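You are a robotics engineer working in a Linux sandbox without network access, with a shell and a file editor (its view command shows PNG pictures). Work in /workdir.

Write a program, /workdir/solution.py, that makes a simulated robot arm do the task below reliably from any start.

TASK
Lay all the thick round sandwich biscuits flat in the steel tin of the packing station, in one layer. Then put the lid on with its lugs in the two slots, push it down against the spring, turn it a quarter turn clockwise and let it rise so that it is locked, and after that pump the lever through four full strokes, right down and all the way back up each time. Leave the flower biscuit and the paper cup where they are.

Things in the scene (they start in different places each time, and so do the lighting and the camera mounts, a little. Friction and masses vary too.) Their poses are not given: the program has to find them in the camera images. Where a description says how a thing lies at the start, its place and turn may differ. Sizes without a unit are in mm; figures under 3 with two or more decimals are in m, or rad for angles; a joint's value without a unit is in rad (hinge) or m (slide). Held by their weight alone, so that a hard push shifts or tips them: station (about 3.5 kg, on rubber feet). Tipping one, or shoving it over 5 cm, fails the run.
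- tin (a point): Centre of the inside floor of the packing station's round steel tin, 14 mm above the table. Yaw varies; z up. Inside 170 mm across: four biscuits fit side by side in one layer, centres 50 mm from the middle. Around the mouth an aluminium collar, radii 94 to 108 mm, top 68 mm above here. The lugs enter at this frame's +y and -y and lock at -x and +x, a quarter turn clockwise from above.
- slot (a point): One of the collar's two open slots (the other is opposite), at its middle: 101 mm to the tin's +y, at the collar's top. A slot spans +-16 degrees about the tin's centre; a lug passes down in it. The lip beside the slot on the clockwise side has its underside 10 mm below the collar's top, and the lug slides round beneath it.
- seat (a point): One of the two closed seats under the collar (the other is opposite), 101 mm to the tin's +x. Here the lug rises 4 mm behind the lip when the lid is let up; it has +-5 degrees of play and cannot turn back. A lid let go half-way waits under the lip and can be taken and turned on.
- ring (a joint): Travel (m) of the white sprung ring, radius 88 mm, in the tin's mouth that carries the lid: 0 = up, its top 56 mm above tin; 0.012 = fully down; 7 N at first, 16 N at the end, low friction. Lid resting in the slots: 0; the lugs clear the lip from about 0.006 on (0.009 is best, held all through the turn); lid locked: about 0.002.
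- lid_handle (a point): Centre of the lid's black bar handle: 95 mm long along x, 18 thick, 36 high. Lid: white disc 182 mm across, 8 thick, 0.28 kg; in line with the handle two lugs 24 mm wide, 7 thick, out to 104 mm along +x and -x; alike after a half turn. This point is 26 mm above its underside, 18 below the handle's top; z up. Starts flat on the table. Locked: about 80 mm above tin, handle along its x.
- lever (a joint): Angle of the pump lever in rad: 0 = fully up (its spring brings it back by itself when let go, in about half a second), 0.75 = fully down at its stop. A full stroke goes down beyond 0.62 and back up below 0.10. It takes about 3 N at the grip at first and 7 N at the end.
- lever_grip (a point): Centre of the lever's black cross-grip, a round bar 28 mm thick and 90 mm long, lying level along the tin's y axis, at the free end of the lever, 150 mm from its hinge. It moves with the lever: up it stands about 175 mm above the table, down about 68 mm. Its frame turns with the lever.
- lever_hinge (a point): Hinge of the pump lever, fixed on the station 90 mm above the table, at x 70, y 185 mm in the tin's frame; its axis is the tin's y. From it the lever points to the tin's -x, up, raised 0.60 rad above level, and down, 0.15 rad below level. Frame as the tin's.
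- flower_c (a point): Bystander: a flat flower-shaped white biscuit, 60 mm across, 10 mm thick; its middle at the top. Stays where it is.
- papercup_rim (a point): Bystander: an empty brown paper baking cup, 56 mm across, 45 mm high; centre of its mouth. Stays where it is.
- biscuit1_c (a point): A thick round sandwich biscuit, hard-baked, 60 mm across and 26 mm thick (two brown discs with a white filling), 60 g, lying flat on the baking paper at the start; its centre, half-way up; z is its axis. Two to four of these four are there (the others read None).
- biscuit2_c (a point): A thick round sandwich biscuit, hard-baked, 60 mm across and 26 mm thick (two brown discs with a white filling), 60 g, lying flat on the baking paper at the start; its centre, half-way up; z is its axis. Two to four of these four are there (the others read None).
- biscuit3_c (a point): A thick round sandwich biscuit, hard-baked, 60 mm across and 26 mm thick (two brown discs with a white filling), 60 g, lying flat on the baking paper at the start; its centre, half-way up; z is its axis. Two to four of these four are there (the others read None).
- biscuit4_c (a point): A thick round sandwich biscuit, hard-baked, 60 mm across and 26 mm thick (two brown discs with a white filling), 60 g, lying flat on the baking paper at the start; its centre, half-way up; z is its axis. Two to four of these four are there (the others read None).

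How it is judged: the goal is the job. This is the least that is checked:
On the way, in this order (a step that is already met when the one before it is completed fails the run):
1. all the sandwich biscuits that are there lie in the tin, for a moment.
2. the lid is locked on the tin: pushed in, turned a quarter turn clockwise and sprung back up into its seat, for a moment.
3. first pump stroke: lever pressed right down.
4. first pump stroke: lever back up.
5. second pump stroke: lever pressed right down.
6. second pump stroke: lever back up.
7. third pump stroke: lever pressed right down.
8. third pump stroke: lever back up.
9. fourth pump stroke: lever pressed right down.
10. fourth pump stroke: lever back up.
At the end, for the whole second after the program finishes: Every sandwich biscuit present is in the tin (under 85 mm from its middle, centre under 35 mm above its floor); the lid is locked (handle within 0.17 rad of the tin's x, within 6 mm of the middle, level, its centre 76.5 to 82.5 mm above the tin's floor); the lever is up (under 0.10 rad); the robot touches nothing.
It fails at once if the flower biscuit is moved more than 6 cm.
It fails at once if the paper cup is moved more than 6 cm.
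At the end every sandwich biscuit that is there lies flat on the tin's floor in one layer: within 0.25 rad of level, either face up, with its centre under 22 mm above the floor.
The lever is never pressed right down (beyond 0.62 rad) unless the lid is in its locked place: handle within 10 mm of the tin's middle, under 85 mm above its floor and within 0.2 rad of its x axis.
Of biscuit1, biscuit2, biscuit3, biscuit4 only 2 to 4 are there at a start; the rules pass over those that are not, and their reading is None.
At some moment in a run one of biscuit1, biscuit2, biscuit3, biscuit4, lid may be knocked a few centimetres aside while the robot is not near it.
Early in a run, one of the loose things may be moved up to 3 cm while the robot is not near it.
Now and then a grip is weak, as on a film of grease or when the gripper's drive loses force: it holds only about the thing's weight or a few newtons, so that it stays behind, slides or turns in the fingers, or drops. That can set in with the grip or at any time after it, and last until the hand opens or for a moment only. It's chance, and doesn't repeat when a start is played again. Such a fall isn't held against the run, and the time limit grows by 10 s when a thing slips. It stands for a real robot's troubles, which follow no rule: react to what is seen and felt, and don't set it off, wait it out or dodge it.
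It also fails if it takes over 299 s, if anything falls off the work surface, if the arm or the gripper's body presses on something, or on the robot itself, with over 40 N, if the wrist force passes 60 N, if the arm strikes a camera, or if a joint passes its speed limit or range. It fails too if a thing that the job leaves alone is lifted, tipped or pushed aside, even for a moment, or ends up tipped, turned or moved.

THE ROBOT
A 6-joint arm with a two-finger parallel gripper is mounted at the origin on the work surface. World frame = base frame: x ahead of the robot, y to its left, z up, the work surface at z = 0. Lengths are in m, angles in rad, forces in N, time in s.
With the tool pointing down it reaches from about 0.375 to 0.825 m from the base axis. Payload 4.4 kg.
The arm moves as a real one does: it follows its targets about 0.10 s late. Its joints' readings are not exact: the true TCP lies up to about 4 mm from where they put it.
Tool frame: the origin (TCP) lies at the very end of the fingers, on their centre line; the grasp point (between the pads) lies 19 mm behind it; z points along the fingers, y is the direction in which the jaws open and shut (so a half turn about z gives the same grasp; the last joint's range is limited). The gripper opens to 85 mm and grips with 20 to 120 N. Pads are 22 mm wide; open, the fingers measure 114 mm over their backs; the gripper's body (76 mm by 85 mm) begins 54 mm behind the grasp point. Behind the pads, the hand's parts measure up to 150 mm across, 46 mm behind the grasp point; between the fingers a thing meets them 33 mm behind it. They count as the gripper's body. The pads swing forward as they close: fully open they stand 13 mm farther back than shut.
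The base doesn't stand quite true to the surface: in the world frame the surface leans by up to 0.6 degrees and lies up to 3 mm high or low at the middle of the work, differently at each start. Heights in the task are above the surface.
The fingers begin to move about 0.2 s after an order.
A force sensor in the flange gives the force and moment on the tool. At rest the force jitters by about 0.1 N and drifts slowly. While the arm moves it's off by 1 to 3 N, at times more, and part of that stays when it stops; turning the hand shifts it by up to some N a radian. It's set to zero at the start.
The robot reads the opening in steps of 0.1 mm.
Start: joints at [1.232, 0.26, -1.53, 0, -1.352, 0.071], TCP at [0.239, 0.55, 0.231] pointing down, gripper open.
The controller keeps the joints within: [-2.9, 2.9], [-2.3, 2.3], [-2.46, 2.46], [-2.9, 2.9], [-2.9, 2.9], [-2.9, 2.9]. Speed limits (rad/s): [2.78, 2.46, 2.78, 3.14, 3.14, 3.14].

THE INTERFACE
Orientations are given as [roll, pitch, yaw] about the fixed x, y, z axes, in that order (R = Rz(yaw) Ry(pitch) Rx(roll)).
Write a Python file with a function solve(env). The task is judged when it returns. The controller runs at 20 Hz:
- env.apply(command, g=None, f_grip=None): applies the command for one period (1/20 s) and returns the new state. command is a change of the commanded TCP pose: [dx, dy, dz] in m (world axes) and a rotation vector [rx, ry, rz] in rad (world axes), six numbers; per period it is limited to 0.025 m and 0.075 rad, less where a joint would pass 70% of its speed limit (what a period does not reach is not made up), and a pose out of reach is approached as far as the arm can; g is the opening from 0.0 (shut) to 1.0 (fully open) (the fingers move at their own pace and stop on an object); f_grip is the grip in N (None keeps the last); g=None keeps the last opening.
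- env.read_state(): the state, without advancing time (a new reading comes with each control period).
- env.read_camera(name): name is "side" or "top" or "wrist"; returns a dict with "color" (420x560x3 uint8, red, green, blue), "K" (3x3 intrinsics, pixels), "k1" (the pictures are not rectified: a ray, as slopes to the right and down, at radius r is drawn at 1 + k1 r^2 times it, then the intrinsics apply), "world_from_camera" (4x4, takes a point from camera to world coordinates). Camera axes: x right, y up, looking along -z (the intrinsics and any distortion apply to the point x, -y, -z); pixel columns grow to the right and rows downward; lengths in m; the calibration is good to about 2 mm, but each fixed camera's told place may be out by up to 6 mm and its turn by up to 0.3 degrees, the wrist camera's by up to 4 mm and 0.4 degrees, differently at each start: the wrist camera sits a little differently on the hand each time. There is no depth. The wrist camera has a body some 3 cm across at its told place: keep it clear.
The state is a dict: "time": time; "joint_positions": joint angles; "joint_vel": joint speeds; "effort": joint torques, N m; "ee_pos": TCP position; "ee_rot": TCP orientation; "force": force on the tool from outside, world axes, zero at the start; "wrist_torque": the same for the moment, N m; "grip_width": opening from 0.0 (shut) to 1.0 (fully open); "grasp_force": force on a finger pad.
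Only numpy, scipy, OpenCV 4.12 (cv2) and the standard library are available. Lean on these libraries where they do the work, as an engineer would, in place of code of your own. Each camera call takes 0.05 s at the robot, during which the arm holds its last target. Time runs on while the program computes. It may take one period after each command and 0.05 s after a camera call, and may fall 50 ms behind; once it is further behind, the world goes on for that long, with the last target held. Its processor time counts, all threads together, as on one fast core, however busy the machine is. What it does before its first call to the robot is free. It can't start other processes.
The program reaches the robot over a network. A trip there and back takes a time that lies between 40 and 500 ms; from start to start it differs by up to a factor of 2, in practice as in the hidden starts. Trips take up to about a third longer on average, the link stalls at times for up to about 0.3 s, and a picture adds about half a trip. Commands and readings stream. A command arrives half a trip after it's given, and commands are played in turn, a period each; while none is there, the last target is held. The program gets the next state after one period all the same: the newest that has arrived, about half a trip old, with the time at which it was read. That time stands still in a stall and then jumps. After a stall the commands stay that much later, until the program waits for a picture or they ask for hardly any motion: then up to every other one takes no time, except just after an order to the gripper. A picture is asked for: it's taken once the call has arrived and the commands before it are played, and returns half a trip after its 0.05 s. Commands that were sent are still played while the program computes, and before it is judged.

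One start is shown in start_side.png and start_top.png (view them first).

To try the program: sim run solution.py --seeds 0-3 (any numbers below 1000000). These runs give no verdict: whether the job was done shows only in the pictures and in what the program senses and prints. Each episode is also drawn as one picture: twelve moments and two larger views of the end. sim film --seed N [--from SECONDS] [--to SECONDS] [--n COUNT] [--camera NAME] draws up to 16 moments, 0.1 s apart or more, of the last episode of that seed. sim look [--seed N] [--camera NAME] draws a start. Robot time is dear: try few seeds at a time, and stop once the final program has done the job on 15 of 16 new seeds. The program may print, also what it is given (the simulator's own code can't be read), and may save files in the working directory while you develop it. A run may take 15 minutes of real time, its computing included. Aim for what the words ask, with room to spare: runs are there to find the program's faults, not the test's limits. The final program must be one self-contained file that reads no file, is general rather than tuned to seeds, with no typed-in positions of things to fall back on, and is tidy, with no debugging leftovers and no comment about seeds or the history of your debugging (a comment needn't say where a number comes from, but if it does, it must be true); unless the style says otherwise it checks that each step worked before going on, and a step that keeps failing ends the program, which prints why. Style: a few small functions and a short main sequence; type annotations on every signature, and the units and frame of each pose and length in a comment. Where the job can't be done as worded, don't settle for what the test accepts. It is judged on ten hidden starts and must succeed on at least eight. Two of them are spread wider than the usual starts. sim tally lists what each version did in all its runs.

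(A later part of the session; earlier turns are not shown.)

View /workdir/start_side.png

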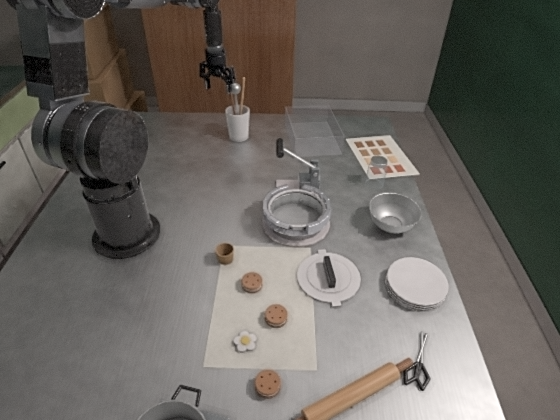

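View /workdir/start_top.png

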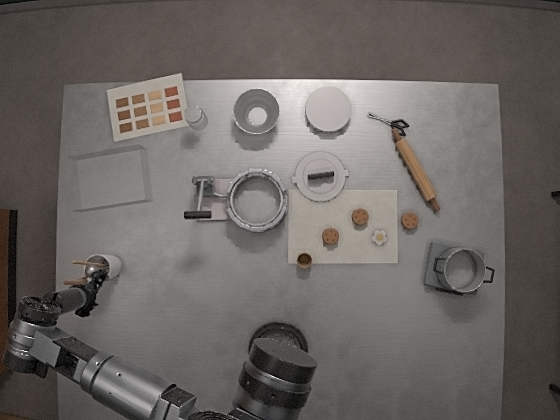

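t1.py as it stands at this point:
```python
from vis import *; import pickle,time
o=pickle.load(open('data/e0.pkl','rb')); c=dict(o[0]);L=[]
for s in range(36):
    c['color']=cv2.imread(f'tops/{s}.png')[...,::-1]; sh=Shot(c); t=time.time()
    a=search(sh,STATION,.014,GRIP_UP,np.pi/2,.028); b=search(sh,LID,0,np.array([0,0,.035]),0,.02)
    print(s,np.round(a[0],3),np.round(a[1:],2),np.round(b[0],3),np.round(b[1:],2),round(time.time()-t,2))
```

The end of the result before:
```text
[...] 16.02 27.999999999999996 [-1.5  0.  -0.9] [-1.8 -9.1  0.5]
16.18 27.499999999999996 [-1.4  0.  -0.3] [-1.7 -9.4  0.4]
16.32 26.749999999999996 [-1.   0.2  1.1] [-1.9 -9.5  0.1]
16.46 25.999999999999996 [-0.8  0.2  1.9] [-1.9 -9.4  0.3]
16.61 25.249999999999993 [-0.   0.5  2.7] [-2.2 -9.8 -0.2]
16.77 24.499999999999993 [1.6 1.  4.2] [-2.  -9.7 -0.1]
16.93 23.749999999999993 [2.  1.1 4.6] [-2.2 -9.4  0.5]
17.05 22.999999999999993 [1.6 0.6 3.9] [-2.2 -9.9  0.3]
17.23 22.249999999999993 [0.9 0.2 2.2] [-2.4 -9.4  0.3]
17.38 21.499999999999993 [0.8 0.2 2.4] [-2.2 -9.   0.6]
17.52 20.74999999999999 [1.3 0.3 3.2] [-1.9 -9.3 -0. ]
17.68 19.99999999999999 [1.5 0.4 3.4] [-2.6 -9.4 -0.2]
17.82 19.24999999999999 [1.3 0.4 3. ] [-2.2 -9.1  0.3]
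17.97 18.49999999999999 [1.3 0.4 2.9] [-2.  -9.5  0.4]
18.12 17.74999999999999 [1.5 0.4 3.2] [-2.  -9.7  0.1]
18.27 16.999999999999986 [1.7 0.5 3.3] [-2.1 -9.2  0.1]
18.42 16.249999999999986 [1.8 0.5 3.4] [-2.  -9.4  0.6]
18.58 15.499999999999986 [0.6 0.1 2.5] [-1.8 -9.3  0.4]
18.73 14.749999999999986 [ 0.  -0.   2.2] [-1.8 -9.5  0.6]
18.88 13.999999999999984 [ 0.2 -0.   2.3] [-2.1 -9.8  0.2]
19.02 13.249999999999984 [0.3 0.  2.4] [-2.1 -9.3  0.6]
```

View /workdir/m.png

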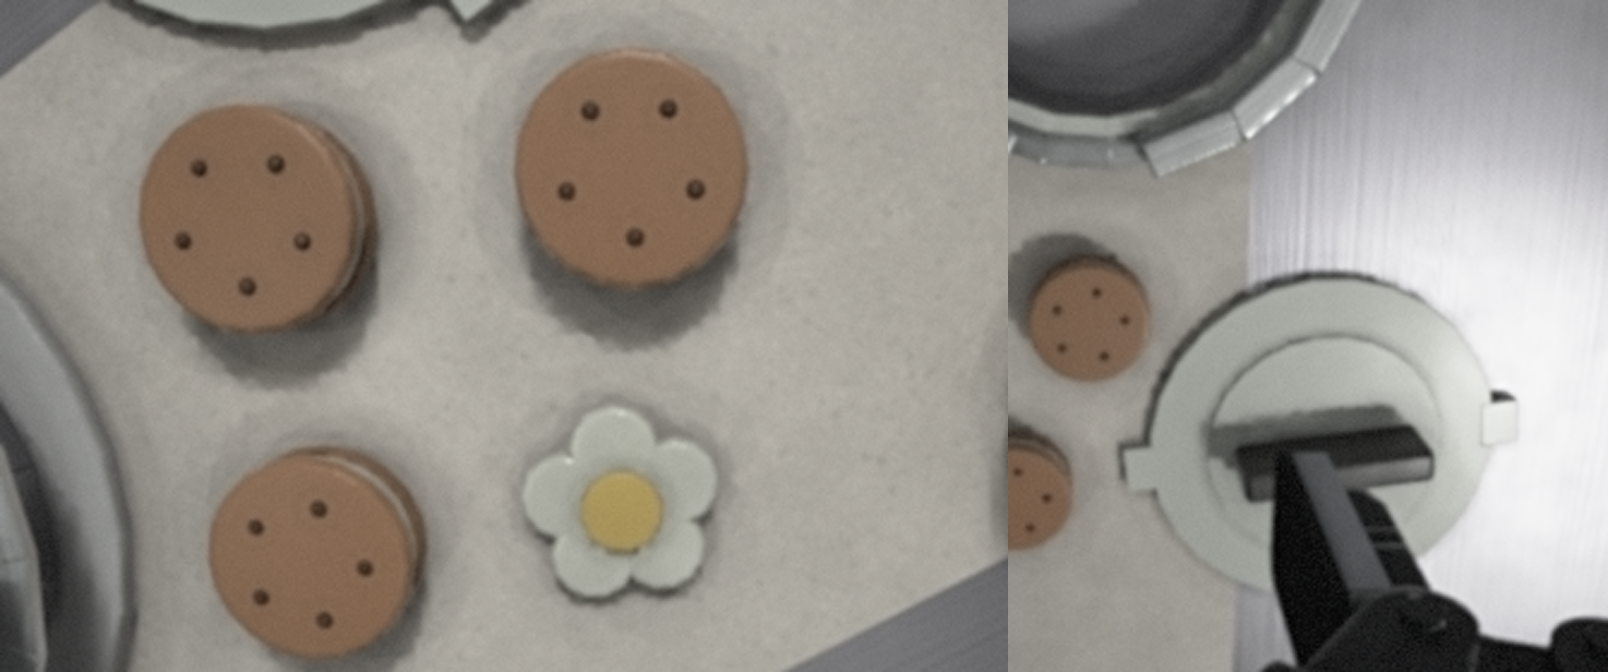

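```bash
cd /workdir; cat > solution.py <<'E'
"""Pack the sandwich biscuits into the tin, lock the lid on and pump the lever four times.

Units are m, rad, N and s. A *pose* is an array [x, y, z, yaw] in the world frame: the hand's is
that of its TCP (it always points down), the tin's that of the centre of its floor, the lid's and
a biscuit's that of the centre of the underside. An *outline* lists edge points of a thing in the
thing's own frame, one per row: [x, y, z, normal x, y, z, sign], where sign is +1 if the picture
is brighter on the normal's side, -1 if it is darker there and 0 if it may be either.
"""
from typing import Any, NamedTuple

import cv2
import numpy as np
from scipy import ndimage, optimize
from scipy.spatial.transform import Rotation

Array = np.ndarray

PERIOD = 0.05                       # s, one control period
FULL_OPENING = 0.085                # m
REACH = 0.83                        # m from the base axis
CAMERA_AT = np.array([0.0725, -0.015, 0.142])  # m from the TCP, world axes at hand yaw 0
FINGER_ROW = 280                    # px, the wrist picture shows the fingers below this row
PARK = np.array([0.33, 0.36, 0.30, 0.8])       # hand pose, clear of the top camera's view

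FLOOR_Z = 0.014                     # m, the tin's floor above the table
RING_Z, COLLAR_Z = 0.056, 0.068     # m, tin frame: tops of the sprung ring and of the collar
UNDER_LIP_Z = 0.051                 # m, tin frame: underside of a lid that waits under the lip
PUSH = 0.009                        # m, ring travel held during the turn
SITE_RADIUS = 0.047                 # m, tin frame: where the biscuits' centres go
HINGE = np.array([0.070, 0.185, 0.076])        # m, tin frame
LEVER_LENGTH, LEVER_RAISE, GRIP_RADIUS = 0.150, 0.60, 0.014   # m, rad above level, m
BISCUIT_RADIUS, BISCUIT_HEIGHT = 0.030, 0.026  # m
BISCUIT_HOLD, LID_HOLD = 0.007, 0.017          # m, TCP above the underside of the thing held


class Failure(Exception):
    """A step that cannot be completed."""


# ---------------------------------------------------------------- geometry and outlines

def turn(yaw: float) -> Array:
    """Rotation matrix for yaw (rad) about z."""
    return Rotation.from_rotvec([0, 0, yaw]).as_matrix()


def wrap(angle: float, period: float = 2 * np.pi) -> float:
    """The equivalent angle (rad) nearest to zero."""
    return (angle + period / 2) % period - period / 2


def offset(pose: Array, x: float = 0, y: float = 0, z: float = 0, yaw: float = 0) -> Array:
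    """World pose of something at x, y, z (m), yaw (rad) in the frame of the world pose given."""
    return pose + np.r_[turn(pose[3]) @ [x, y, z], yaw]


def at_height(pose: Array, z: float) -> Array:
    """The world pose with its z (m) replaced."""
    return np.r_[pose[:2], z, pose[3]]


def apart(a: Array, b: Array) -> float:
    """Horizontal distance (m) between two world points or poses."""
    return float(np.linalg.norm(a[:2] - b[:2]))


def grip_centre(angle: float) -> Array:
    """Centre of the lever's grip (m, tin frame) at a lever angle (rad, 0 = up)."""
    return HINGE + LEVER_LENGTH * np.array([-np.cos(LEVER_RAISE - angle), 0, np.sin(LEVER_RAISE - angle)])


def edges(corners: Any, z: float, spacing: float, sign: int = 0) -> Array:
    """Outline of a counter-clockwise chain of xy corners at height z and of its half turn (m)."""
    rows = []
    for a, b in zip(np.array(corners), np.array(corners)[1:]):
        length = np.linalg.norm(b - a)
        dx, dy = (b - a) / length
        for t in np.linspace(0.15, 0.85, max(3, round(length / spacing))):
            rows.append([*(a + t * (b - a)), z, dy, -dx, 0, sign])
    return np.vstack([rows, np.array(rows) * [-1, -1, 1, -1, -1, 1, 1]])


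def circle(radius: float, z: float, sign: int = 0) -> Array:
    """Outline of a level circle (m)."""
    angles = np.linspace(0, 2 * np.pi, 72, endpoint=False)
    return np.array([[radius * c, radius * s, z, c, s, 0, sign] for c, s in zip(np.cos(angles), np.sin(angles))])


def collar_outline() -> Array:
    """Top face of the collar (tin frame): seven straight pieces from slot to slot."""
    angles = np.radians([-74, -53.3, -32.7, -12, 12, 32.7, 53.3, 74])
    corners = np.c_[np.cos(angles), np.sin(angles)] / np.cos(np.radians(10.6))
    return edges(np.vstack([0.108 * corners, 0.094 * corners[::-1], 0.108 * corners[:1]]), COLLAR_Z, 0.007)


COLLAR = collar_outline()
GRIP = edges([(0.014, -0.045), (0.014, 0.045), (-0.014, 0.045)], 0, 0.004, 1) + np.r_[grip_centre(0), 0, 0, 0, 0]
STATION = np.vstack([COLLAR, GRIP])
DISC = circle(0.091, 0.008)
LID = np.vstack([DISC[np.abs(DISC[:, 1]) > 0.016],
                 edges([(0.0475, -0.009), (0.0475, 0.009), (-0.0475, 0.009)], 0.043, 0.005, 1),
                 edges([(0.091, -0.012), (0.104, -0.012), (0.104, 0.012), (0.091, 0.012)], 0.007, 0.005)])
BISCUIT = circle(BISCUIT_RADIUS, BISCUIT_HEIGHT - 0.001, -1)


def placed(outline: Array, pose: Array) -> tuple[Array, Array]:
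    """World points (m) and normals of an outline at a world pose."""
    rotation = turn(pose[3])
    return outline[:, :3] @ rotation.T + pose[:3], outline[:, 3:6] @ rotation.T


def plane(centre: Array, z: float, half: float, step: float) -> Array:
    """Square grid of world points (m) at height z, reaching `half` to each side of centre."""
    line = np.arange(-half, half + step / 2, step)
    x, y = np.meshgrid(centre[0] + line, centre[1] + line, indexing="ij")
    return np.stack([x, y, np.full_like(x, z)], -1)


def peaks(score: Array, size: int) -> list[tuple[int, int]]:
    """Indices of the local maxima of a map, highest first."""
    found = np.argwhere((score == ndimage.maximum_filter(score, size)) & (score > 0))
    return sorted(map(tuple, found), key=lambda ij: -score[ij])


# ---------------------------------------------------------------- vision

class Shot:
    """A calibrated picture as log-ratio channels, which depend little on the lighting."""

    def __init__(self, camera: dict, shift: Array, last_row: float) -> None:
        """shift: correction of the camera's told place (m, camera axes)."""
        self.K, self.k1, self.last_row = np.array(camera["K"]), camera["k1"], last_row
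        mount = np.array(camera["world_from_camera"])
        self.axes = mount[:3, :3]
        self.eye = mount[:3, 3] + self.axes @ shift     # m, world
        rgb = np.log(cv2.GaussianBlur(camera["color"].astype(np.float32) + 8, (0, 0), 0.7))
        self.gray = rgb.mean(2)
        self.brown, self.yellow = (c - np.percentile(c, 40) for c in (rgb[..., 0] - rgb[..., 2], rgb[..., 1] - rgb[..., 2]))

    def project(self, points: Array) -> Array:
        """Pixels [column, row] of world points (m)."""
        local = (points - self.eye) @ self.axes
        slope = local[..., :2] * [1, -1] / -local[..., 2:]
        slope = slope * (1 + self.k1 * np.minimum((slope ** 2).sum(-1, keepdims=True), 1.5))
        return slope * np.diag(self.K)[:2] + self.K[:2, 2]

    def sample(self, channel: Array, points: Array) -> Array:
        """A channel's values at world points (m); NaN where they are out of sight."""
        column, row = np.moveaxis(self.project(points), -1, 0)
        values = ndimage.map_coordinates(channel, [row, column], order=1, cval=np.nan)
        return np.where(row > self.last_row, np.nan, values)

    def steps(self, channel: Array, points: Array, across: Array, sign: Array) -> Array:
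        """Edge strength at world points, measured over the vectors +-across (m, world)."""
        step = self.sample(channel, points + across) - self.sample(channel, points - across)
        return np.where(sign == 0, np.abs(step), step * sign)


def contrast(shot: Shot, outline: Array, pose: Array, width: float) -> float:
    """How well (up to 1) the picture has edges within width (m) of an outline at a world pose."""
    points, normals = placed(outline, pose)
    return float(np.tanh(np.nan_to_num(shot.steps(shot.gray, points, width * normals, outline[:, 6])) / 0.15).mean())


def fit(shot: Shot, channel: Array, outline: Array, guess: Array, z_doubt: float,
        reaches: tuple[float, ...] = (0.006, 0.004, 0.002, 0.0015)) -> tuple[Array, float]:
    """World pose that lays an outline on the picture's edges, and the share of it that lies on them.

    z_doubt (m) is how uncertain the guess's height is; reaches (m) how far edges are sought, pass by pass.
    """
    pose, share = guess, 0.0
    for reach in reaches:
        points, normals = placed(outline, pose)
        pixel = np.linalg.norm(shot.eye - pose[:3]) / shot.K[0, 0]
        along = np.linspace(-1.5 * reach, 1.5 * reach, 61)
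        probes = points[:, None] + along[:, None] * normals[:, None]
        strength = shot.steps(channel, probes, pixel * normals[:, None], outline[:, 6:])
        visible = np.isfinite(strength).all(1)
        strength = np.nan_to_num(strength)
        crest = (strength == ndimage.maximum_filter1d(strength, 5, axis=1)) & (strength > 0.03)
        crest[:, [0, -1]] = False
        used = visible & crest.any(1)
        if used.sum() < 12:
            return pose, 0.0
        best = (np.sqrt(strength * crest) * np.exp(-0.5 * (along / reach) ** 2)).argmax(1)
        found = shot.project(probes[used, best[used]])
        tangent = (shot.project(points + 1e-3 * np.cross([0, 0, 1], normals)) - shot.project(points))[used]
        across = tangent[:, ::-1] * [1, -1] / np.linalg.norm(tangent, axis=1, keepdims=True)
        scale = max(0.7, reach / pixel / 3)

        def misses(trial: Array) -> Array:
            return ((shot.project(placed(outline[used], trial)[0]) - found) * across).sum(1)

        def cost(trial: Array) -> Array:
            miss = misses(trial)
            robust = np.sign(miss) * scale * np.sqrt(np.log1p((miss / scale) ** 2))
            return np.r_[robust, (trial[2] - guess[2]) / z_doubt, trial[3] - guess[3]]

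        pose = optimize.least_squares(cost, pose, x_scale=[1e-3, 1e-3, 3e-3, 1e-2], max_nfev=15).x
        share = (np.abs(misses(pose)) < 1.3).sum() / visible.sum()
    return pose, float(share)


def search(shot: Shot, outline: Array, bar: Array, bar_width: float, area: Array) -> tuple[Array, float]:
    """Find a thing by the black bar that it carries: its world pose and a score (up to 1).

    bar: the bar's pose in the thing's frame; area: 3 mm grid of world points at the bar's height.
    """
    image = shot.sample(shot.gray, area)
    image = np.where(np.isnan(image), np.nanmedian(image), image)
    angles, darkness = np.radians(np.arange(0, 180, 10)), []
    for angle in angles:
        u, v = np.abs(np.tensordot(turn(-angle)[:2, :2], 0.003 * np.mgrid[-22:23, -22:23], 1))
        core = (u < 0.043) & (v < bar_width / 2)
        rim = (u < 0.060) & (v < bar_width / 2 + 0.018) & ~((u < 0.048) & (v < bar_width / 2 + 0.004))
        darkness.append(cv2.filter2D(image, -1, rim / rim.sum() - core / core.sum()))
    darkest, direction = np.max(darkness, 0), angles[np.argmax(darkness, 0)]
    results = [(np.zeros(4), 0.0)]
    for ij in peaks(darkest, 15)[:8]:
        yaws = direction[ij] - bar[3] + np.radians(np.r_[-12:13:2, 168:193:2])
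        poses = [offset(np.r_[area[ij], wrap(yaw)], *-bar[:3]) for yaw in yaws]
        pose = max(poses, key=lambda trial: contrast(shot, outline, trial, 0.005))
        pose, share = fit(shot, shot.gray, outline, pose, 0.001, (0.008, 0.004))
        results.append((pose, share * contrast(shot, outline, pose, 0.004) * min(darkest[ij] / 0.4, 1)))
    return max(results, key=lambda result: result[1])


def search_lid(shot: Shot, centre: Array, half: float, heights: list[float]) -> tuple[Array, float]:
    """Best world pose and score for a lid within half (m) of centre, at one of the heights (m, world)."""
    handle = np.array([0, 0, 0.038, 0])
    return max((search(shot, LID, handle, 0.020, plane(centre, z + handle[2], half, 0.003)) for z in heights),
               key=lambda result: result[1])


def brown_spots(shot: Shot, area: Array) -> list[Array]:
    """Centres (m, world) of the brown patches of about a biscuit's size on a grid of world points."""
    step = area[1, 0, 0] - area[0, 0, 0]
    depth = ndimage.distance_transform_edt(shot.sample(shot.brown, area) > 0.2) * step
    depth = ndimage.gaussian_filter(depth, 0.003 / step)
    spots: list[Array] = []
    for ij in peaks(depth, 5):
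        if depth[ij] > 0.014 and all(apart(area[ij], spot) > 0.04 for spot in spots):
            spots.append(area[ij])
    return spots


class Round(NamedTuple):
    """A round brown thing seen from the wrist."""
    pose: Array     # world
    level: bool     # its outline is that of a biscuit lying level
    dotted: bool    # it shows a biscuit's five dots


def round_things(shot: Shot, centre: Array, z: float) -> list[Round]:
    """The round brown things about a world point, on a surface at world height z (m)."""
    things = []
    for spot in brown_spots(shot, plane(centre, z + BISCUIT_HEIGHT, 0.10, 0.001)):
        outline = BISCUIT.copy()
        points, normals = placed(outline, np.r_[spot[:2], z, 0])
        outline[((shot.eye - points) * normals).sum(1) > 0, 2] = 0.001   # its side shows here
        pose, share = fit(shot, shot.brown, outline, np.r_[spot[:2], z, 0], 0.02)
        rings = [shot.sample(shot.gray, placed(circle(r, BISCUIT_HEIGHT), pose)[0]) for r in (0.0155, 0.0172, 0.019)]
        spectrum = np.abs(np.fft.rfft(np.nan_to_num(rings - np.nanmean(rings)).mean(0))) ** 2
        things.append(Round(pose, share > 0.6, spectrum[5:21:5].sum() > 0.55 * spectrum[4:].sum()))
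        print("   round", np.round(pose * 1e3, 1), round(share, 2), round(spectrum[5:21:5].sum() / spectrum[4:].sum(), 2))  # DEV
    return things


# ---------------------------------------------------------------- the arm

class Arm:
    """Streams straight moves of the hand and keeps track of its commanded world pose."""

    def __init__(self, env: Any) -> None:
        self.env, self.state = env, env.read_state()
        self.target = self.pose
        self.shift = np.zeros(3)    # m, camera axes: correction of the wrist camera's told place

    @property
    def pose(self) -> Array:
        """The hand's measured world pose."""
        return np.r_[self.state["ee_pos"], self.state["ee_rot"][2]]

    @property
    def opening(self) -> float:
        """Gap between the pads (m)."""
        return self.state["grip_width"] * FULL_OPENING

    def error(self, goal: Array) -> Array:
        """What the hand lacks to a world pose."""
        return np.r_[goal[:3] - self.pose[:3], wrap(goal[3] - self.pose[3])]

    def step(self, change: Array, opening: float | None = None, grip: float | None = None) -> bool:
        """Change the commanded pose for one period; True if a new reading came."""
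        before = self.state["time"]
        g = None if opening is None else opening / FULL_OPENING
        self.state = self.env.apply(np.r_[change[:3], 0, 0, change[3]], g, grip)
        self.target = self.target + change
        return self.state["time"] > before

    def wait(self, seconds: float) -> Array:
        """Hold still; returns the last readings' mean [force x, y, z (N), moment z (N m)], world axes."""
        loads = []
        while len(loads) < round(seconds / PERIOD):
            if self.step(np.zeros(4)):
                loads.append(np.r_[self.state["force"], self.state["wrist_torque"][2]])
        return np.mean(loads[-3:], 0)

    def settle(self) -> Array:
        """Wait until the arm has come to rest; returns the load as wait() does."""
        load = self.wait(0.4)
        for _ in range(10):
            if np.abs(self.state["joint_vel"]).max() < 0.012:
                break
            load = self.wait(0.1)
        return load

    def move(self, goal: Array, opening: float | None = None) -> None:
        """Move through free space to a world pose, meanwhile setting the opening (m)."""
        change = goal - self.target
        length = np.linalg.norm(change[:3])
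        seconds = max(length / 0.19, abs(change[3]) / 0.65, np.sqrt(length / 0.15), 0.2)
        t = np.linspace(0, 1, int(seconds / PERIOD) + 1)
        for part in np.diff(t ** 3 * (10 - 15 * t + 6 * t * t)):
            self.step(part * change, opening)
            opening = None

    def travel(self, goal: Array, clear_z: float, opening: float | None = None) -> None:
        """Rise to the world height clear_z (m) if lower, then move to a world pose at least as high."""
        if self.target[2] < clear_z - 0.005:
            self.move(at_height(self.target, clear_z))
        self.move(goal, opening)

    def align(self, goal: Array, tolerance: float) -> None:
        """Take out what joint friction leaves of the error to a world pose, down to tolerance (m)."""
        for _ in range(4):
            self.settle()
            error = self.error(goal)
            if np.abs(error[:3]).max() < tolerance:
                return
            self.move(self.target + 0.8 * error)
        self.settle()
        if np.abs(self.error(goal)[:3]).max() > 0.005:
            raise Failure(f"the hand does not reach {np.round(goal, 3)}")

    def lower(self, goal: Array, speed: float, limit: float, rest: float) -> bool:
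        """Go down at speed (m/s) to a world pose, steering to stay over it.

        If the upward force exceeds its resting value by limit (N), back off and return False.
        """
        drop, waited = max(self.pose[2] - goal[2], 0), 0
        while waited < 8:
            down = min(drop, speed * PERIOD)
            drop -= down
            fresh = self.step(np.r_[0.06 * np.clip(self.error(goal)[:2], -0.003, 0.003), -down, 0])
            waited += fresh and drop <= 0
            if self.state["force"][2] - rest > limit:
                self.step(np.array([0, 0, max(self.pose[2] - self.target[2], 0), 0]))
                return False
        return True

    def fingers(self, opening: float, grip: float | None = None) -> float:
        """Set the opening (m) and grip (N), wait for the fingers and return their gap (m)."""
        self.step(np.zeros(4), opening, grip)
        self.wait(0.5)
        for _ in range(12):
            before = self.opening
            self.wait(0.15)
            if abs(self.opening - before) < 0.0003:
                break
        return self.opening

    def shoot(self, name: str) -> Shot:
        """Take a picture."""
        camera = self.env.read_camera(name)
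        self.state = self.env.read_state()
        return Shot(camera, self.shift, FINGER_ROW) if name == "wrist" else Shot(camera, np.zeros(3), np.inf)

    def look(self, point: Array, height: float, yaw: float | None = None) -> Shot:
        """Wrist picture of a world point from `height` (m) above it, by default with the hand side-on to the base."""
        yaw = np.arctan2(point[1], point[0]) + np.pi / 2 if yaw is None else yaw
        goal = offset(offset(np.r_[point[:3], yaw], x=0.1 * height, z=height), *-CAMERA_AT)
        self.travel(goal, min(goal[2], 0.15), FULL_OPENING)
        self.settle()
        return self.shoot("wrist")

    def overview(self) -> Shot:
        """Top picture with the arm out of the way."""
        self.travel(PARK, 0.25)
        return self.shoot("top")


# ---------------------------------------------------------------- finding the station

def measure_tin(shot: Shot, guess: Array) -> Array:
    """World pose of the tin in a wrist picture, from a guess within 2 cm."""
    shifts = np.arange(-0.021, 0.022, 0.003)
    trials = [guess + [x, y, 0, 0] for x in shifts for y in shifts]
    guess = max(trials, key=lambda trial: contrast(shot, COLLAR, trial, 0.0025))
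    trials = [guess + [0, 0, 0, yaw] for yaw in np.arange(-0.12, 0.13, 0.02)]
    guess = max(trials, key=lambda trial: contrast(shot, COLLAR, trial, 0.0015))
    pose, share = fit(shot, shot.gray, COLLAR, guess, 0.01, (0.003, 0.002, 0.0015))
    print("   tin", np.round(pose * 1e3, 1), round(share, 2))  # DEV
    if share < 0.55:
        raise Failure("the wrist camera does not find the tin's collar")
    return pose


def locate_tin(arm: Arm, overview: Shot) -> Array:
    """World pose of the tin. Two views a half turn apart also give the wrist camera's offset."""
    bar = np.r_[grip_centre(0), np.pi / 2]
    tin, score = search(overview, STATION, bar, 2 * GRIP_RADIUS, plane(np.array([0.5, 0]), FLOOR_Z + bar[2], 0.54, 0.003))
    print("   station", np.round(tin * 1e3, 1), round(score, 2))  # DEV
    if score < 0.3:
        raise Failure("the top camera does not find the station")
    arm.move(offset(arm.target, z=0.08))
    views = []
    for yaw in (np.pi / 2, -np.pi / 2):
        shot = arm.look(offset(tin, z=COLLAR_Z), 0.365, yaw)
        tin = measure_tin(shot, tin)
        views.append(tin)
    arm.shift = shot.axes.T @ np.r_[(views[0] - views[1])[:2] / 2, 0]
    return np.mean(views, 0)


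# ---------------------------------------------------------------- the biscuits

def obstacles(shot: Shot, biscuit: Array, lid: Array) -> Array:
    """Discs [x, y, radius] (m, world) that cover what lies about a biscuit's world pose."""
    points = plane(biscuit, biscuit[2] + BISCUIT_HEIGHT, 0.10, 0.003).reshape(-1, 3)
    points = points[np.linalg.norm(points[:, :2] - biscuit[:2], axis=1) > BISCUIT_RADIUS + 0.005]
    brown, yellow = shot.sample(shot.brown, points), shot.sample(shot.yellow, points)
    radius = np.where(yellow > 0.72 * brown, 0.022, 0.002)      # petals surround the flower's yellow middle
    return np.vstack([np.c_[points[:, :2], radius][brown > 0.25], [*lid[:2], 0.091]])


def plan_grasp(biscuit: Array, discs: Array, tin: Array) -> tuple[Array, float]:
    """The hand's world pose and opening (m) that leave it most room about a biscuit."""
    inside = apart(biscuit, tin) < 0.07 and biscuit[2] < tin[2] + 0.045
    opening = 0.070 if inside else 0.078
    hand = offset(biscuit, z=BISCUIT_HOLD)
    if inside:
        hand[:2] = tin[:2] + (hand - tin)[:2] * min(1, SITE_RADIUS / apart(hand, tin))
    signs = np.array([[1, 1], [1, -1], [-1, 1], [-1, -1]])
    pads = np.vstack([signs * [x, opening / 2 + y] for x in (0, 0.011) for y in (0, 0.012)])
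    knuckles = np.vstack([signs * [0.014, opening / 2 + 0.032], signs * [0.040, 0.040]])

    def room(yaw: float) -> float:
        low, high = (hand[:2] + part @ turn(yaw)[:2, :2].T for part in (pads, knuckles))
        things = (np.linalg.norm(low[:, None] - discs[:, :2], axis=2) - discs[:, 2]).min(initial=1)
        radii = np.linalg.norm(high - tin[:2], axis=1)
        collar = 0.094 - radii.max() if inside else radii.min() - 0.110
        if biscuit[2] > tin[2] + 0.045:
            collar = 1
        return min(things, 4 * collar, 0.025) - 0.001 * abs(yaw - tin[3] - 0.5)

    hand[3] = max(tin[3] + np.radians(np.arange(-110, 70, 5)), key=room)   # keeps the camera off the lever
    print("   room", round(room(hand[3]) * 1e3, 1), round(np.degrees(hand[3])))  # DEV
    if room(hand[3]) < -0.004:
        raise Failure("there is no room for the fingers about a biscuit")
    return hand, opening


def sites(tin: Array) -> list[Array]:
    """The hand's world poses over the four places on the tin's floor, jaws along the wall."""
    d = SITE_RADIUS / np.sqrt(2)
    return [offset(tin, x * d, y * d, 0, x * y * np.pi / 4) for x, y in ((1, 1), (-1, 1), (1, -1), (-1, -1))]


def site_room(site: Array, packed: list[Round]) -> float:
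    """Gap (m) that a biscuit at a site would leave to the nearest one in the tin."""
    return min((apart(site, other.pose) for other in packed), default=1) - 2 * BISCUIT_RADIUS


def carry_biscuit(arm: Arm, tin: Array, biscuit: Array, discs: Array, packed: list[Round]) -> None:
    """Pick a biscuit up at its world pose and lay it on a free site; gives up if it is lost on the way."""
    site = max(sites(tin), key=lambda trial: min(site_room(trial, packed), 0.003))
    hand, opening = plan_grasp(biscuit, discs, tin)
    carry_z = max(tin[2] + COLLAR_Z + 0.022, hand[2] + 0.035)
    arm.move(at_height(hand, carry_z), opening)
    above = offset(hand, z=0.022)
    arm.move(above)
    arm.align(above, 0.002)
    held = arm.lower(hand, 0.02, 6, arm.wait(0.1)[2]) and abs(arm.fingers(0, 20) - 2 * BISCUIT_RADIUS) < 0.006
    in_hand = turn(-hand[3]) @ (biscuit - arm.pose)[:3]
    print("   grasp", held, arm.opening, np.round(in_hand * 1e3, 1))  # DEV
    if not held:
        arm.fingers(opening)
    arm.move(at_height(arm.target, carry_z))
    goal = offset(site, -in_hand[0], 0, 0.002 - in_hand[2])
    for waypoint in (at_height(goal, carry_z), offset(goal, z=0.034)):
        if not held or arm.opening < 0.05:
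            print("the biscuit is not in the hand")
            return
        arm.move(waypoint)
        arm.align(waypoint, 0.002)
    rest = arm.wait(0.1)[2]
    r = arm.lower(offset(goal, z=0.006), 0.025, 4, rest) and arm.lower(goal, 0.008, 4, rest)  # DEV
    print("   lay", r, np.round(arm.error(goal) * 1e3, 1), arm.opening, arm.state["force"][2] - rest)  # DEV
    arm.fingers(0.068)
    arm.move(at_height(arm.target, carry_z))


def tidy_tin(arm: Arm, tin: Array, lid: Array, more: bool) -> list[Round]:
    """Look into the tin and lay again what is not flat or, if more are to come, in their way."""
    for _ in range(5):
        shot = arm.look(offset(tin, z=BISCUIT_HEIGHT), 0.29, tin[3] + np.pi / 4)
        packed = [thing for thing in round_things(shot, tin, tin[2]) if apart(thing.pose, tin) < 0.07]
        wrong = [thing for thing in packed if not thing.level or thing.pose[2] > tin[2] + 0.009]
        if more and sum(site_room(site, packed) > 0.001 for site in sites(tin)) < 4 - len(packed):
            wrong.append(max(packed, key=lambda thing: min(apart(thing.pose, site) for site in sites(tin))))
        if not wrong:
            return packed
        print("laying a biscuit in the tin again")
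        worst = max(wrong, key=lambda thing: thing.pose[2])
        others = [thing for thing in packed if thing is not worst]
        discs = np.array([[*thing.pose[:2], BISCUIT_RADIUS] for thing in others
                          if thing.pose[2] > worst.pose[2] - 0.015]).reshape(-1, 3)
        carry_biscuit(arm, tin, at_height(worst.pose, max(worst.pose[2], tin[2])), discs, others)
    raise Failure("the biscuits in the tin will not lie flat side by side")


def pack_biscuits(arm: Arm, tin: Array, overview: Shot) -> Shot:
    """Lay every sandwich biscuit in the tin; returns the top picture that shows none left outside."""
    table_z = tin[2] - FLOOR_Z
    bystanders: list[Array] = []     # world points of brown things that are no biscuits
    packed: list[Round] = []
    for attempt in range(6):
        lid, _ = search_lid(overview, np.array([0.5, 0]), 0.54, [0])
        spots = [spot for spot in brown_spots(overview, plane(np.array([0.5, 0]), BISCUIT_HEIGHT, 0.66, 0.003))
                 if spot[0] > 0.15 and np.linalg.norm(spot) < REACH and apart(spot, tin) > 0.075
                 and all(apart(spot, other) > 0.04 for other in bystanders)]
        print("   spots", np.round(spots, 3).tolist(), "lid", np.round(lid, 3), arm.state["time"])  # DEV
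        if not spots:
            if len(packed) < 2:
                raise Failure("fewer than two biscuits were found")
            return overview
        for index, spot in enumerate(sorted(spots, key=lambda point: apart(point, tin))):
            for _ in range(2):      # a second look, from straight above, if it has moved
                shot = arm.look(spot, 0.26)
                thing = min(round_things(shot, spot, table_z), key=lambda t: apart(t.pose, spot), default=None)
                if thing is None or not 0.018 < apart(thing.pose, spot) < 0.07:
                    break
                spot = np.r_[thing.pose[:2], spot[2]]
            if thing is None or apart(thing.pose, spot) > 0.03:
                continue
            if attempt == 0 and not thing.dotted:    # only a biscuit that has fallen may lie face down
                bystanders.append(thing.pose)
                continue
            carry_biscuit(arm, tin, thing.pose, obstacles(shot, thing.pose, lid), packed)
            packed = tidy_tin(arm, tin, lid, True)
        overview = arm.overview()
    raise Failure("a biscuit is still outside the tin after repeated tries")


# ---------------------------------------------------------------- the lid

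def locate_lid(arm: Arm, tin: Array, guess: Array) -> Array:
    """World pose of the lid, sought from the wrist at a guessed world pose, else from the top."""
    heights = [tin[2] - FLOOR_Z, tin[2] + RING_Z]
    for _ in range(4):
        shot = arm.look(guess, 0.33, tin[3] + np.pi / 4 if apart(guess, tin) < 0.05 else None)
        lid, score = search_lid(shot, guess, 0.15, heights)
        lid, share = fit(shot, shot.gray, LID, lid, 0.02) if score > 0.15 else (guess, 0)
        print("   lid", np.round(lid * 1e3, 1), round(score, 2), round(share, 2), arm.state["time"])  # DEV
        if share > 0.55 and apart(lid, guess) < 0.02:
            return lid
        guess = lid if score > 0.15 and apart(lid, guess) >= 0.02 else search_lid(arm.overview(), tin, 0.54, heights)[0]
    raise Failure("the lid cannot be found")


def grasp_lid(arm: Arm, lid: Array, tin: Array) -> Array | None:
    """Take the handle; returns the lid's place from the TCP (m, axes turned with the hand) or None."""
    hand = offset(lid, z=LID_HOLD)
    hand[3] = tin[3] + np.pi / 4 + wrap(lid[3] - tin[3] - np.pi / 4, np.pi)
    above = offset(hand, z=0.025)
    arm.move(offset(hand, z=0.06), 0.05)
    arm.move(above)
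    arm.align(above, 0.0015)
    if not arm.lower(hand, 0.02, 6, arm.wait(0.1)[2]):
        return None
    arm.align(hand, 0.0012)
    if abs(arm.fingers(0, 50) - 0.018) > 0.003:
        return None
    arm.shoot("wrist")  # DEV
    return turn(-hand[3]) @ (lid - arm.pose)[:3] * [1, 0, 1]


def insert_lid(arm: Arm, tin: Array, in_hand: Array) -> float | None:
    """Lower the held lid through the slots onto the ring; returns the TCP's world height there (m) or None."""
    on_ring = offset(offset(tin, z=RING_Z, yaw=np.pi / 2), *-in_hand)
    collar = COLLAR_Z - RING_Z
    arm.move(at_height(arm.target, max(on_ring[2] + collar + 0.022, arm.target[2])))
    for height in (collar + 0.022, collar + 0.006):
        if arm.opening < 0.014:
            return None
        arm.move(offset(on_ring, z=height))
    arm.align(offset(on_ring, z=collar + 0.006), 0.0008)
    arm.shoot("wrist")  # DEV
    rest = arm.wait(0.2)[2]
    if not arm.lower(offset(on_ring, z=collar - 0.005), 0.004, 3, rest):
        print("   hit", np.round(arm.error(on_ring) * 1e3, 1))  # DEV
        return None
    if arm.lower(offset(on_ring, z=-0.006), 0.006, 3.5, rest):
        return None
    print("   ring", np.round(arm.error(on_ring) * 1e3, 1))  # DEV
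    return arm.pose[2]


def twist_lid(arm: Arm, tin: Array, in_hand: Array, ring_z: float) -> None:
    """Push the held lid in, turn it clockwise to the seat and let it rise.

    ring_z: the TCP's world height (m) with the lid on the unpressed ring. Stops where the lid jams.
    """
    def hand_at(yaw: float) -> Array:
        return np.r_[offset(at_height(np.r_[tin[:3], yaw], ring_z - PUSH), -in_hand[0])]

    start, end = arm.target[3], tin[3]
    rest = arm.settle()
    arm.lower(np.r_[arm.pose[:2], ring_z - PUSH, start], 0.008, 22, rest[2])
    load = arm.settle()
    print("   pushed", np.round(arm.error(hand_at(start)) * 1e3, 1), np.round(load - rest, 2))  # DEV
    yaws = np.linspace(start, end, int(abs(end - start) / (0.45 * PERIOD)) + 2)
    for before, yaw in zip(yaws, yaws[1:]):
        change = hand_at(yaw) - hand_at(before)
        change[:3] += 0.04 * np.clip(arm.error(hand_at(yaw))[:3], -0.002, 0.002)
        arm.step(change)
        if abs(arm.state["wrist_torque"][2] - load[3]) > 1.5:
            print("the lid jams")
            break
    load2 = arm.settle()
    print("   turned", np.round(arm.error(hand_at(end)) * 1e3, 1), np.round(load2 - rest, 2), arm.opening)  # DEV
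    arm.move(offset(arm.target, z=0.003))


def lock_lid(arm: Arm, tin: Array, overview: Shot) -> None:
    """Put the lid on and lock it, carrying on from wherever a slip leaves it."""
    lid, _ = search_lid(overview, tin, 0.54, [0])
    for _ in range(7):
        lid = locate_lid(arm, tin, lid)
        to_turn = wrap(lid[3] - tin[3] - np.pi / 4, np.pi) + np.pi / 4      # rad: pi/2 in the slots, 0 locked
        sunk = apart(lid, tin) < 0.006 and lid[2] < tin[2] + RING_Z + 0.005
        if sunk and abs(to_turn) < 0.06:
            return
        if sunk:
            lid[2] = tin[2] + (RING_Z if to_turn > np.radians(80) else UNDER_LIP_Z)
        in_hand = grasp_lid(arm, lid, tin)
        if in_hand is not None:
            ring_z = tin[2] + RING_Z - in_hand[2] if sunk else insert_lid(arm, tin, in_hand)
            if ring_z is not None:
                twist_lid(arm, tin, in_hand, ring_z)
        arm.fingers(0.05)
        lid = offset(arm.pose, z=-LID_HOLD)
    raise Failure("the lid does not lock")


# ---------------------------------------------------------------- the lever

def pump(arm: Arm, tin: Array) -> None:
    """Press the lever through four strokes with the shut fingertips; its spring brings it up under them."""
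    def hand_at(angle: float) -> Array:
        return offset(tin, *grip_centre(angle) + [0, 0, GRIP_RADIUS + lift])

    def sweep(start: float, end: float, seconds: float) -> None:
        t = np.linspace(0, 1, round(seconds / PERIOD))
        angles = start + (end - start) * t * t * (3 - 2 * t)
        for before, angle in zip(angles, angles[1:]):
            arm.step(hand_at(angle) - hand_at(before))

    lift = 0.0      # m, how much higher than expected the fingertips meet the grip
    above = offset(hand_at(0), z=0.012)
    arm.travel(offset(above, z=0.02), above[2] + 0.02, 0)
    arm.move(above)
    arm.align(above, 0.0015)
    rest = arm.wait(0.2)[2]
    if arm.lower(offset(hand_at(0), z=-0.012), 0.008, 1.5, rest):
        raise Failure("the fingers do not feel the lever")
    lift = arm.pose[2] - hand_at(0)[2]
    print("   lift", lift)  # DEV
    for stroke in range(4):
        arm.move(hand_at(-0.06))
        arm.align(hand_at(-0.06), 0.0015)
        rest = arm.wait(0.2)[2]
        sweep(-0.06, 0.68, 2.0)
        arm.settle()
        arm.lower(hand_at(0.735), 0.008, 14, rest)
        down = arm.wait(0.15)[2] - rest
        err = arm.error(hand_at(0.735))  # DEV
        sweep(0.735, 0.05, 2.0)
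        followed = arm.settle()[2] - rest
        print("   stroke", down, np.round(err * 1e3, 1), followed, np.round(arm.error(hand_at(0.05)) * 1e3, 1))  # DEV
    arm.move(offset(above, z=0.05))
    arm.settle()


def solve(env: Any) -> None:
    """Do the whole job, or print why not."""
    arm = Arm(env)
    try:
        overview = arm.shoot("top")
        tin = locate_tin(arm, overview)
        overview = pack_biscuits(arm, tin, overview)
        lock_lid(arm, tin, overview)
        pump(arm, tin)
        print("done")
    except Failure as failure:
        print(f"stopped: {failure}")
E
cat > wrap.txt <<'E'

import pickle as _p, os as _os
_solve=solve
class _Env:
    def __init__(s,e): s.e=e; s.log=[]; s.pics=[]; s.cmd=np.zeros(6); s.g=1
    def read_state(s): return s.e.read_state()
    def apply(s,c,g=None,f=None):
        c,g,f=_fault(s,c,g,f)
        st=s.e.apply(c,g,f); s.cmd=s.cmd+c; s.g=s.g if g is None else g
        s.log.append(np.r_[st['time'],s.cmd[[0,1,2,5]],st['ee_pos'],st['ee_rot'],st['force'],st['wrist_torque'],st['grip_width'],st['grasp_force'],s.g]); return st
    def read_camera(s,n):
        c=s.e.read_camera(n); d=dict(c); d['name']=n; d['state']=s.e.read_state(); s.pics.append(d); return c
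def _fault(s,c,g,f): return c,g,f
def solve(env):
    e=_Env(env)
    try: _solve(e)
    finally:
        k=int(e.pics[0]['K'][0][0]*1000); print('rec',k)
        _p.dump(dict(log=np.array(e.log),pics=e.pics),open(f'data/r_{k}.pkl','wb'))
E
cat > dev.sh <<'E'
#!/bin/bash
cat solution.py wrap.txt $2 > dev.py; sim run dev.py --seeds $1
E
chmod +x dev.sh
cat > t4.py <<'E'
from solution import *; import pickle,glob,time
o=pickle.load(open('data/e0.pkl','rb')); c=dict(o[0])
for s in range(36):
    c['color']=cv2.imread(f'tops/{s}.png')[...,::-1]; sh=Shot(c,np.zeros(3),np.inf); t=time.time()
    bar = np.r_[grip_centre(0), np.pi / 2]
    a=search(sh, STATION, bar, 2 * GRIP_RADIUS, plane(np.array([0.5, 0]), FLOOR_Z + bar[2], 0.54, 0.003)); b=search_lid(sh,np.array([.5,0]),.54,[0])
    sp=[p for p in brown_spots(sh, plane(np.array([0.5, 0]), BISCUIT_HEIGHT, 0.66, 0.003)) if p[0]>.15 and np.linalg.norm(p)<REACH]
    print(s,np.round(a[0],3),round(a[1],2),np.round(b[0],3),round(b[1],2),len(sp),np.round(sp,2)[:,:2].tolist(),round(time.time()-t,2))
for f in sorted(glob.glob('data/e_*')):
  o=pickle.load(open(f,'rb')); sh=Shot(o['top'],np.zeros(3),np.inf)
  a=search(sh, STATION, bar, 2 * GRIP_RADIUS, plane(np.array([0.5, 0]), FLOOR_Z + bar[2], 0.54, 0.003)); print(a)
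  for k in range(3): measure_tin(Shot(o[f'tin{k}'],np.zeros(3),280),a[0])
  for key in ['b0','b1','b2']:
    sh=Shot(o[key],np.zeros(3),280); print(key); round_things(sh,sh.eye-turn(-.5)@[.04,0,0],0)
E
python3 t4.py
```

```text
0 [ 0.521  0.118  0.015 -0.297] 0.92 [ 0.689 -0.076 -0.     0.865] 0.97 7 [[0.56, -0.23], [0.46, -0.24], [0.55, -0.33], [0.47, -0.08], [0.66, -0.5], [0.59, -0.53], [0.4, -0.34]] 0.83
1 [0.536 0.146 0.014 0.245] 0.72 [ 0.567 -0.148 -0.     0.681] 0.67 5 [[0.37, -0.23], [0.52, -0.4], [0.65, -0.5], [0.59, -0.53], [0.53, -0.28]] 0.67
2 [ 0.526  0.137  0.014 -0.273] 0.8 [ 0.688 -0.086 -0.     0.8  ] 0.99 6 [[0.35, -0.27], [0.54, -0.19], [0.47, -0.1], [0.59, -0.52], [0.66, -0.49], [0.37, -0.17]] 0.65
3 [0.518 0.136 0.014 0.024] 0.83 [ 0.662 -0.252 -0.    -2.149] 0.84 4 [[0.42, -0.41], [0.55, -0.13], [0.61, -0.56], [0.51, -0.25]] 0.6
4 [ 0.526  0.173  0.014 -0.293] 0.88 [ 0.625 -0.155 -0.     0.698] 0.75 6 [[0.37, -0.34], [0.48, -0.3], [0.58, -0.37], [0.62, -0.52], [0.56, -0.55], [0.39, -0.25]] 0.7
5 [ 0.531  0.119  0.014 -0.133] 0.87 [ 0.661 -0.18  -0.     1.414] 0.93 5 [[0.5, -0.26], [0.7, -0.04], [0.65, -0.5], [0.61, -0.53], [0.56, -0.38]] 0.59
6 [ 0.517  0.118  0.014 -0.093] 0.87 [ 0.657 -0.225 -0.     2.308] 0.89 5 [[0.51, -0.42], [0.58, -0.06], [0.57, -0.54], [0.41, -0.33], [0.62, -0.51]] 0.64
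7 [ 0.466  0.023  0.014 -0.281] 0.75 [ 0.668 -0.24  -0.     1.689] 0.93 5 [[0.36, -0.38], [0.49, -0.35], [0.52, -0.22], [0.6, -0.55], [0.48, -0.15]] 0.65
8 [0.493 0.151 0.014 0.143] 0.9 [ 0.635 -0.298 -0.     2.332] 0.82 7 [[0.5, -0.15], [0.46, -0.25], [0.36, -0.28], [0.54, -0.06], [0.49, -0.37], [0.64, -0.49], [0.59, -0.52]] 0.63
9 [0.514 0.146 0.014 0.11 ] 0.73 [ 0.641 -0.144 -0.     2.574] 0.83 6 [[0.49, -0.47], [0.52, -0.24], [0.46, -0.04], [0.44, -0.18], [0.63, -0.51], [0.4, -0.32]] 0.69
10 [ 0.544  0.166  0.014 -0.239] 0.81 [ 0.67  -0.186 -0.     2.651] 0.94 6 [[0.51, -0.3], [0.4, -0.26], [0.51, -0.15], [0.42, -0.17], [0.64, -0.51], [0.59, -0.53]] 0.6
11 [ 0.457  0.041  0.013 -0.296] 0.82 [ 0.647 -0.14  -0.     1.383] 0.75 7 [[0.52, -0.22], [0.43, -0.22], [0.49, -0.13], [0.33, -0.33], [0.59, -0.55], [0.6, -0.3], [0.64, -0.52]] 0.59
12 [ 0.534  0.168  0.014 -0.21 ] 0.9 [ 0.605 -0.134 -0.     2.859] 0.7 5 [[0.55, -0.33], [0.43, -0.07], [0.47, -0.27], [0.59, -0.52], [0.65, -0.49]] 0.59
13 [ 0.525  0.136  0.013 -0.138] 0.83 [ 0.657 -0.089 -0.     2.567] 0.91 6 [[0.52, -0.31], [0.48, -0.2], [0.49, -0.11], [0.62, -0.28], [0.6, -0.54], [0.42, -0.07]] 0.59
14 [0.584 0.087 0.014 0.199] 0.75 [ 0.693 -0.223  0.     1.938] 0.38 6 [[0.46, -0.36], [0.51, -0.26], [0.56, -0.1], [0.43, -0.19], [0.31, -0.3], [0.6, -0.53]] 0.69
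15 [ 0.53   0.086  0.013 -0.301] 0.8 [ 0.635 -0.234  0.     1.946] 0.64 4 [[0.46, -0.08], [0.47, -0.39], [0.59, -0.38], [0.57, -0.56]] 0.64
16 [ 0.489  0.133  0.014 -0.097] 0.83 [ 0.549 -0.224 -0.     3.017] 0.7 5 [[0.35, -0.41], [0.47, -0.48], [0.35, -0.22], [0.64, -0.52], [0.58, -0.55]] 0.63
17 [ 0.545  0.086  0.014 -0.099] 0.93 [ 0.631 -0.216 -0.    -0.282] 0.84 5 [[0.48, -0.33], [0.39, -0.22], [0.62, -0.54], [0.58, -0.57], [0.51, -0.42]] 0.66
18 [ 0.497  0.123  0.013 -0.282] 0.78 [ 0.653 -0.269 -0.     2.545] 0.81 6 [[0.53, -0.4], [0.52, -0.11], [0.5, -0.23], [0.44, -0.17], [0.41, -0.07], [0.61, -0.55]] 0.74
19 [ 0.533  0.046  0.013 -0.273] 0.92 [ 0.667 -0.197 -0.    -1.733] 0.84 5 [[0.42, -0.08], [0.49, -0.3], [0.64, -0.49], [0.49, -0.41], [0.58, -0.52]] 0.66
20 [0.513 0.196 0.014 0.008] 0.85 [ 0.661 -0.127 -0.    -0.641] 0.83 6 [[0.52, -0.09], [0.43, -0.15], [0.57, -0.33], [0.46, -0.26], [0.61, -0.51], [0.66, -0.49]] 0.87
21 [ 0.49   0.159  0.014 -0.238] 0.86 [ 0.635 -0.273  0.    -0.06 ] 0.83 7 [[0.47, -0.22], [0.52, -0.13], [0.39, -0.17], [0.44, -0.01], [0.39, -0.34], [0.63, -0.49], [0.58, -0.52]] 0.88
22 [0.485 0.069 0.014 0.085] 0.83 [ 0.706 -0.082 -0.    -1.926] 0.82 4 [[0.57, -0.24], [0.47, -0.14], [0.53, -0.37], [0.59, -0.56]] 0.88
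23 [ 0.493  0.173  0.013 -0.255] 0.94 [ 0.654 -0.082  0.     0.34 ] 0.56 4 [[0.51, -0.18], [0.63, -0.28], [0.49, -0.32], [0.61, -0.53]] 0.87
24 [ 0.436  0.144  0.014 -0.029] 0.94 [ 0.587 -0.14  -0.     2.645] 0.86 5 [[0.53, -0.44], [0.41, -0.2], [0.58, -0.56], [0.61, -0.54], [0.45, -0.29]] 0.87
25 [ 0.532 -0.002  0.013 -0.063] 0.81 [ 0.67  -0.272  0.     0.13 ] 0.53 5 [[0.45, -0.15], [0.49, -0.28], [0.53, -0.18], [0.38, -0.37], [0.61, -0.54]] 0.9
26 [0.553 0.164 0.014 0.101] 0.83 [ 0.642 -0.171 -0.     2.378] 0.81 4 [[0.46, 0.0], [0.45, -0.09], [0.6, -0.54], [0.49, -0.35]] 0.93
27 [ 0.558  0.122  0.014 -0.208] 0.68 [ 0.653 -0.142  0.     1.962] 0.68 6 [[0.5, -0.35], [0.41, -0.24], [0.51, -0.03], [0.6, -0.55], [0.64, -0.53], [0.39, -0.39]] 0.96
28 [ 0.488  0.045  0.013 -0.3  ] 0.9 [ 0.613 -0.29   0.     0.738] 0.52 5 [[0.44, -0.31], [0.5, -0.15], [0.34, -0.28], [0.61, -0.53], [0.56, -0.56]] 0.91
29 [ 0.52   0.074  0.014 -0.128] 0.94 [ 0.63  -0.314 -0.    -0.92 ] 0.95 3 [[0.43, -0.31], [0.56, -0.15], [0.45, -0.1]] 0.85
30 [0.538 0.157 0.014 0.071] 0.84 [ 0.636 -0.207 -0.    -2.819] 0.71 5 [[0.53, -0.33], [0.34, -0.33], [0.45, -0.07], [0.63, -0.52], [0.58, -0.54]] 0.83
31 [ 0.454  0.204  0.014 -0.058] 0.84 [ 0.548 -0.145 -0.     1.075] 0.64 8 [[0.59, -0.33], [0.4, -0.25], [0.4, -0.13], [0.47, -0.36], [0.6, -0.5], [0.41, -0.44], [0.65, -0.47], [0.69, -0.45]] 0.87
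32 [ 0.475  0.087  0.014 -0.085] 0.96 [ 0.713 -0.06  -0.     0.768] 0.97 6 [[0.64, -0.25], [0.55, -0.37], [0.48, -0.25], [0.47, -0.14], [0.61, -0.54], [0.36, -0.06]] 0.87
33 [ 0.494  0.09   0.015 -0.167] 0.8 [ 0.646 -0.366 -0.     2.144] 0.92 5 [[0.45, -0.19], [0.64, -0.15], [0.4, -0.33], [0.54, -0.13], [0.49, -0.4]] 0.92
34 [0.519 0.067 0.013 0.059] 0.93 [ 0.615 -0.163 -0.     0.391] 0.66 5 [[0.41, -0.2], [0.46, -0.3], [0.44, -0.39], [0.47, -0.15], [0.57, -0.54]] 0.96
35 [0.534 0.182 0.014 0.273] 0.75 [ 0.567 -0.212 -0.     2.771] 0.71 7 [[0.45, -0.31], [0.4, -0.2], [0.58, -0.42], [0.45, -0.09], [0.33, -0.13], [0.62, -0.54], [0.58, -0.56]] 0.95
(array([ 0.49341847,  0.00330211,  0.01379075, -0.15505552]), 0.6511973928321224)
   tin [505.6   5.7  11.3 -76.3] 0.83
   tin [509.7   9.4  11.3 -79.2] 0.94
   tin [514.1   4.7  12.2 -77. ] 0.86
b0
   round [ 420.6 -140.7   -0.6  104.4] 1.0 0.92
b1
   round [ 508.3 -173.5  -11.8   31.7] 0.99 0.92
   round [ 4.673e+02 -2.705e+02 -2.000e-01  4.260e+01] 1.0 0.93
   round [ 418.5 -134.8  -11.8  271.6] 0.99 0.9
b2
   round [ 419.3 -140.6   -5.2   33.7] 0.99 0.94
   round [ 506.4 -177.9   -0.6  110.3] 1.0 0.92
(array([ 0.51650678,  0.11807087,  0.01444046, -0.08402254]), 0.8452740033667695)
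   tin [515.6 121.   16.1 -63.7] 0.9
   tin [515.7 119.4  12.4 -61.7] 0.8
   tin [515.8 118.8  15.7 -63.6] 0.91
b0
   round [ 513.6 -429.3   -1.  -145.8] 1.0 0.94
   round [ 424.4 -339.3    0.     0. ] 0.0 0.04
b1
   round [593.   -1.2  -4.7   5.6] 0.9 0.83
b2
   round [ 630.2 -514.8   74.7  520. ] 0.0 0.12
   round [ 740.1 -458.1    5.5 -399.8] 0.0 0.22
   round [ 682.  -488.8    1.1 -526.1] 0.0 0.16
   round [ 650.1 -500.4   38.1  833.1] 0.0 0.41
```

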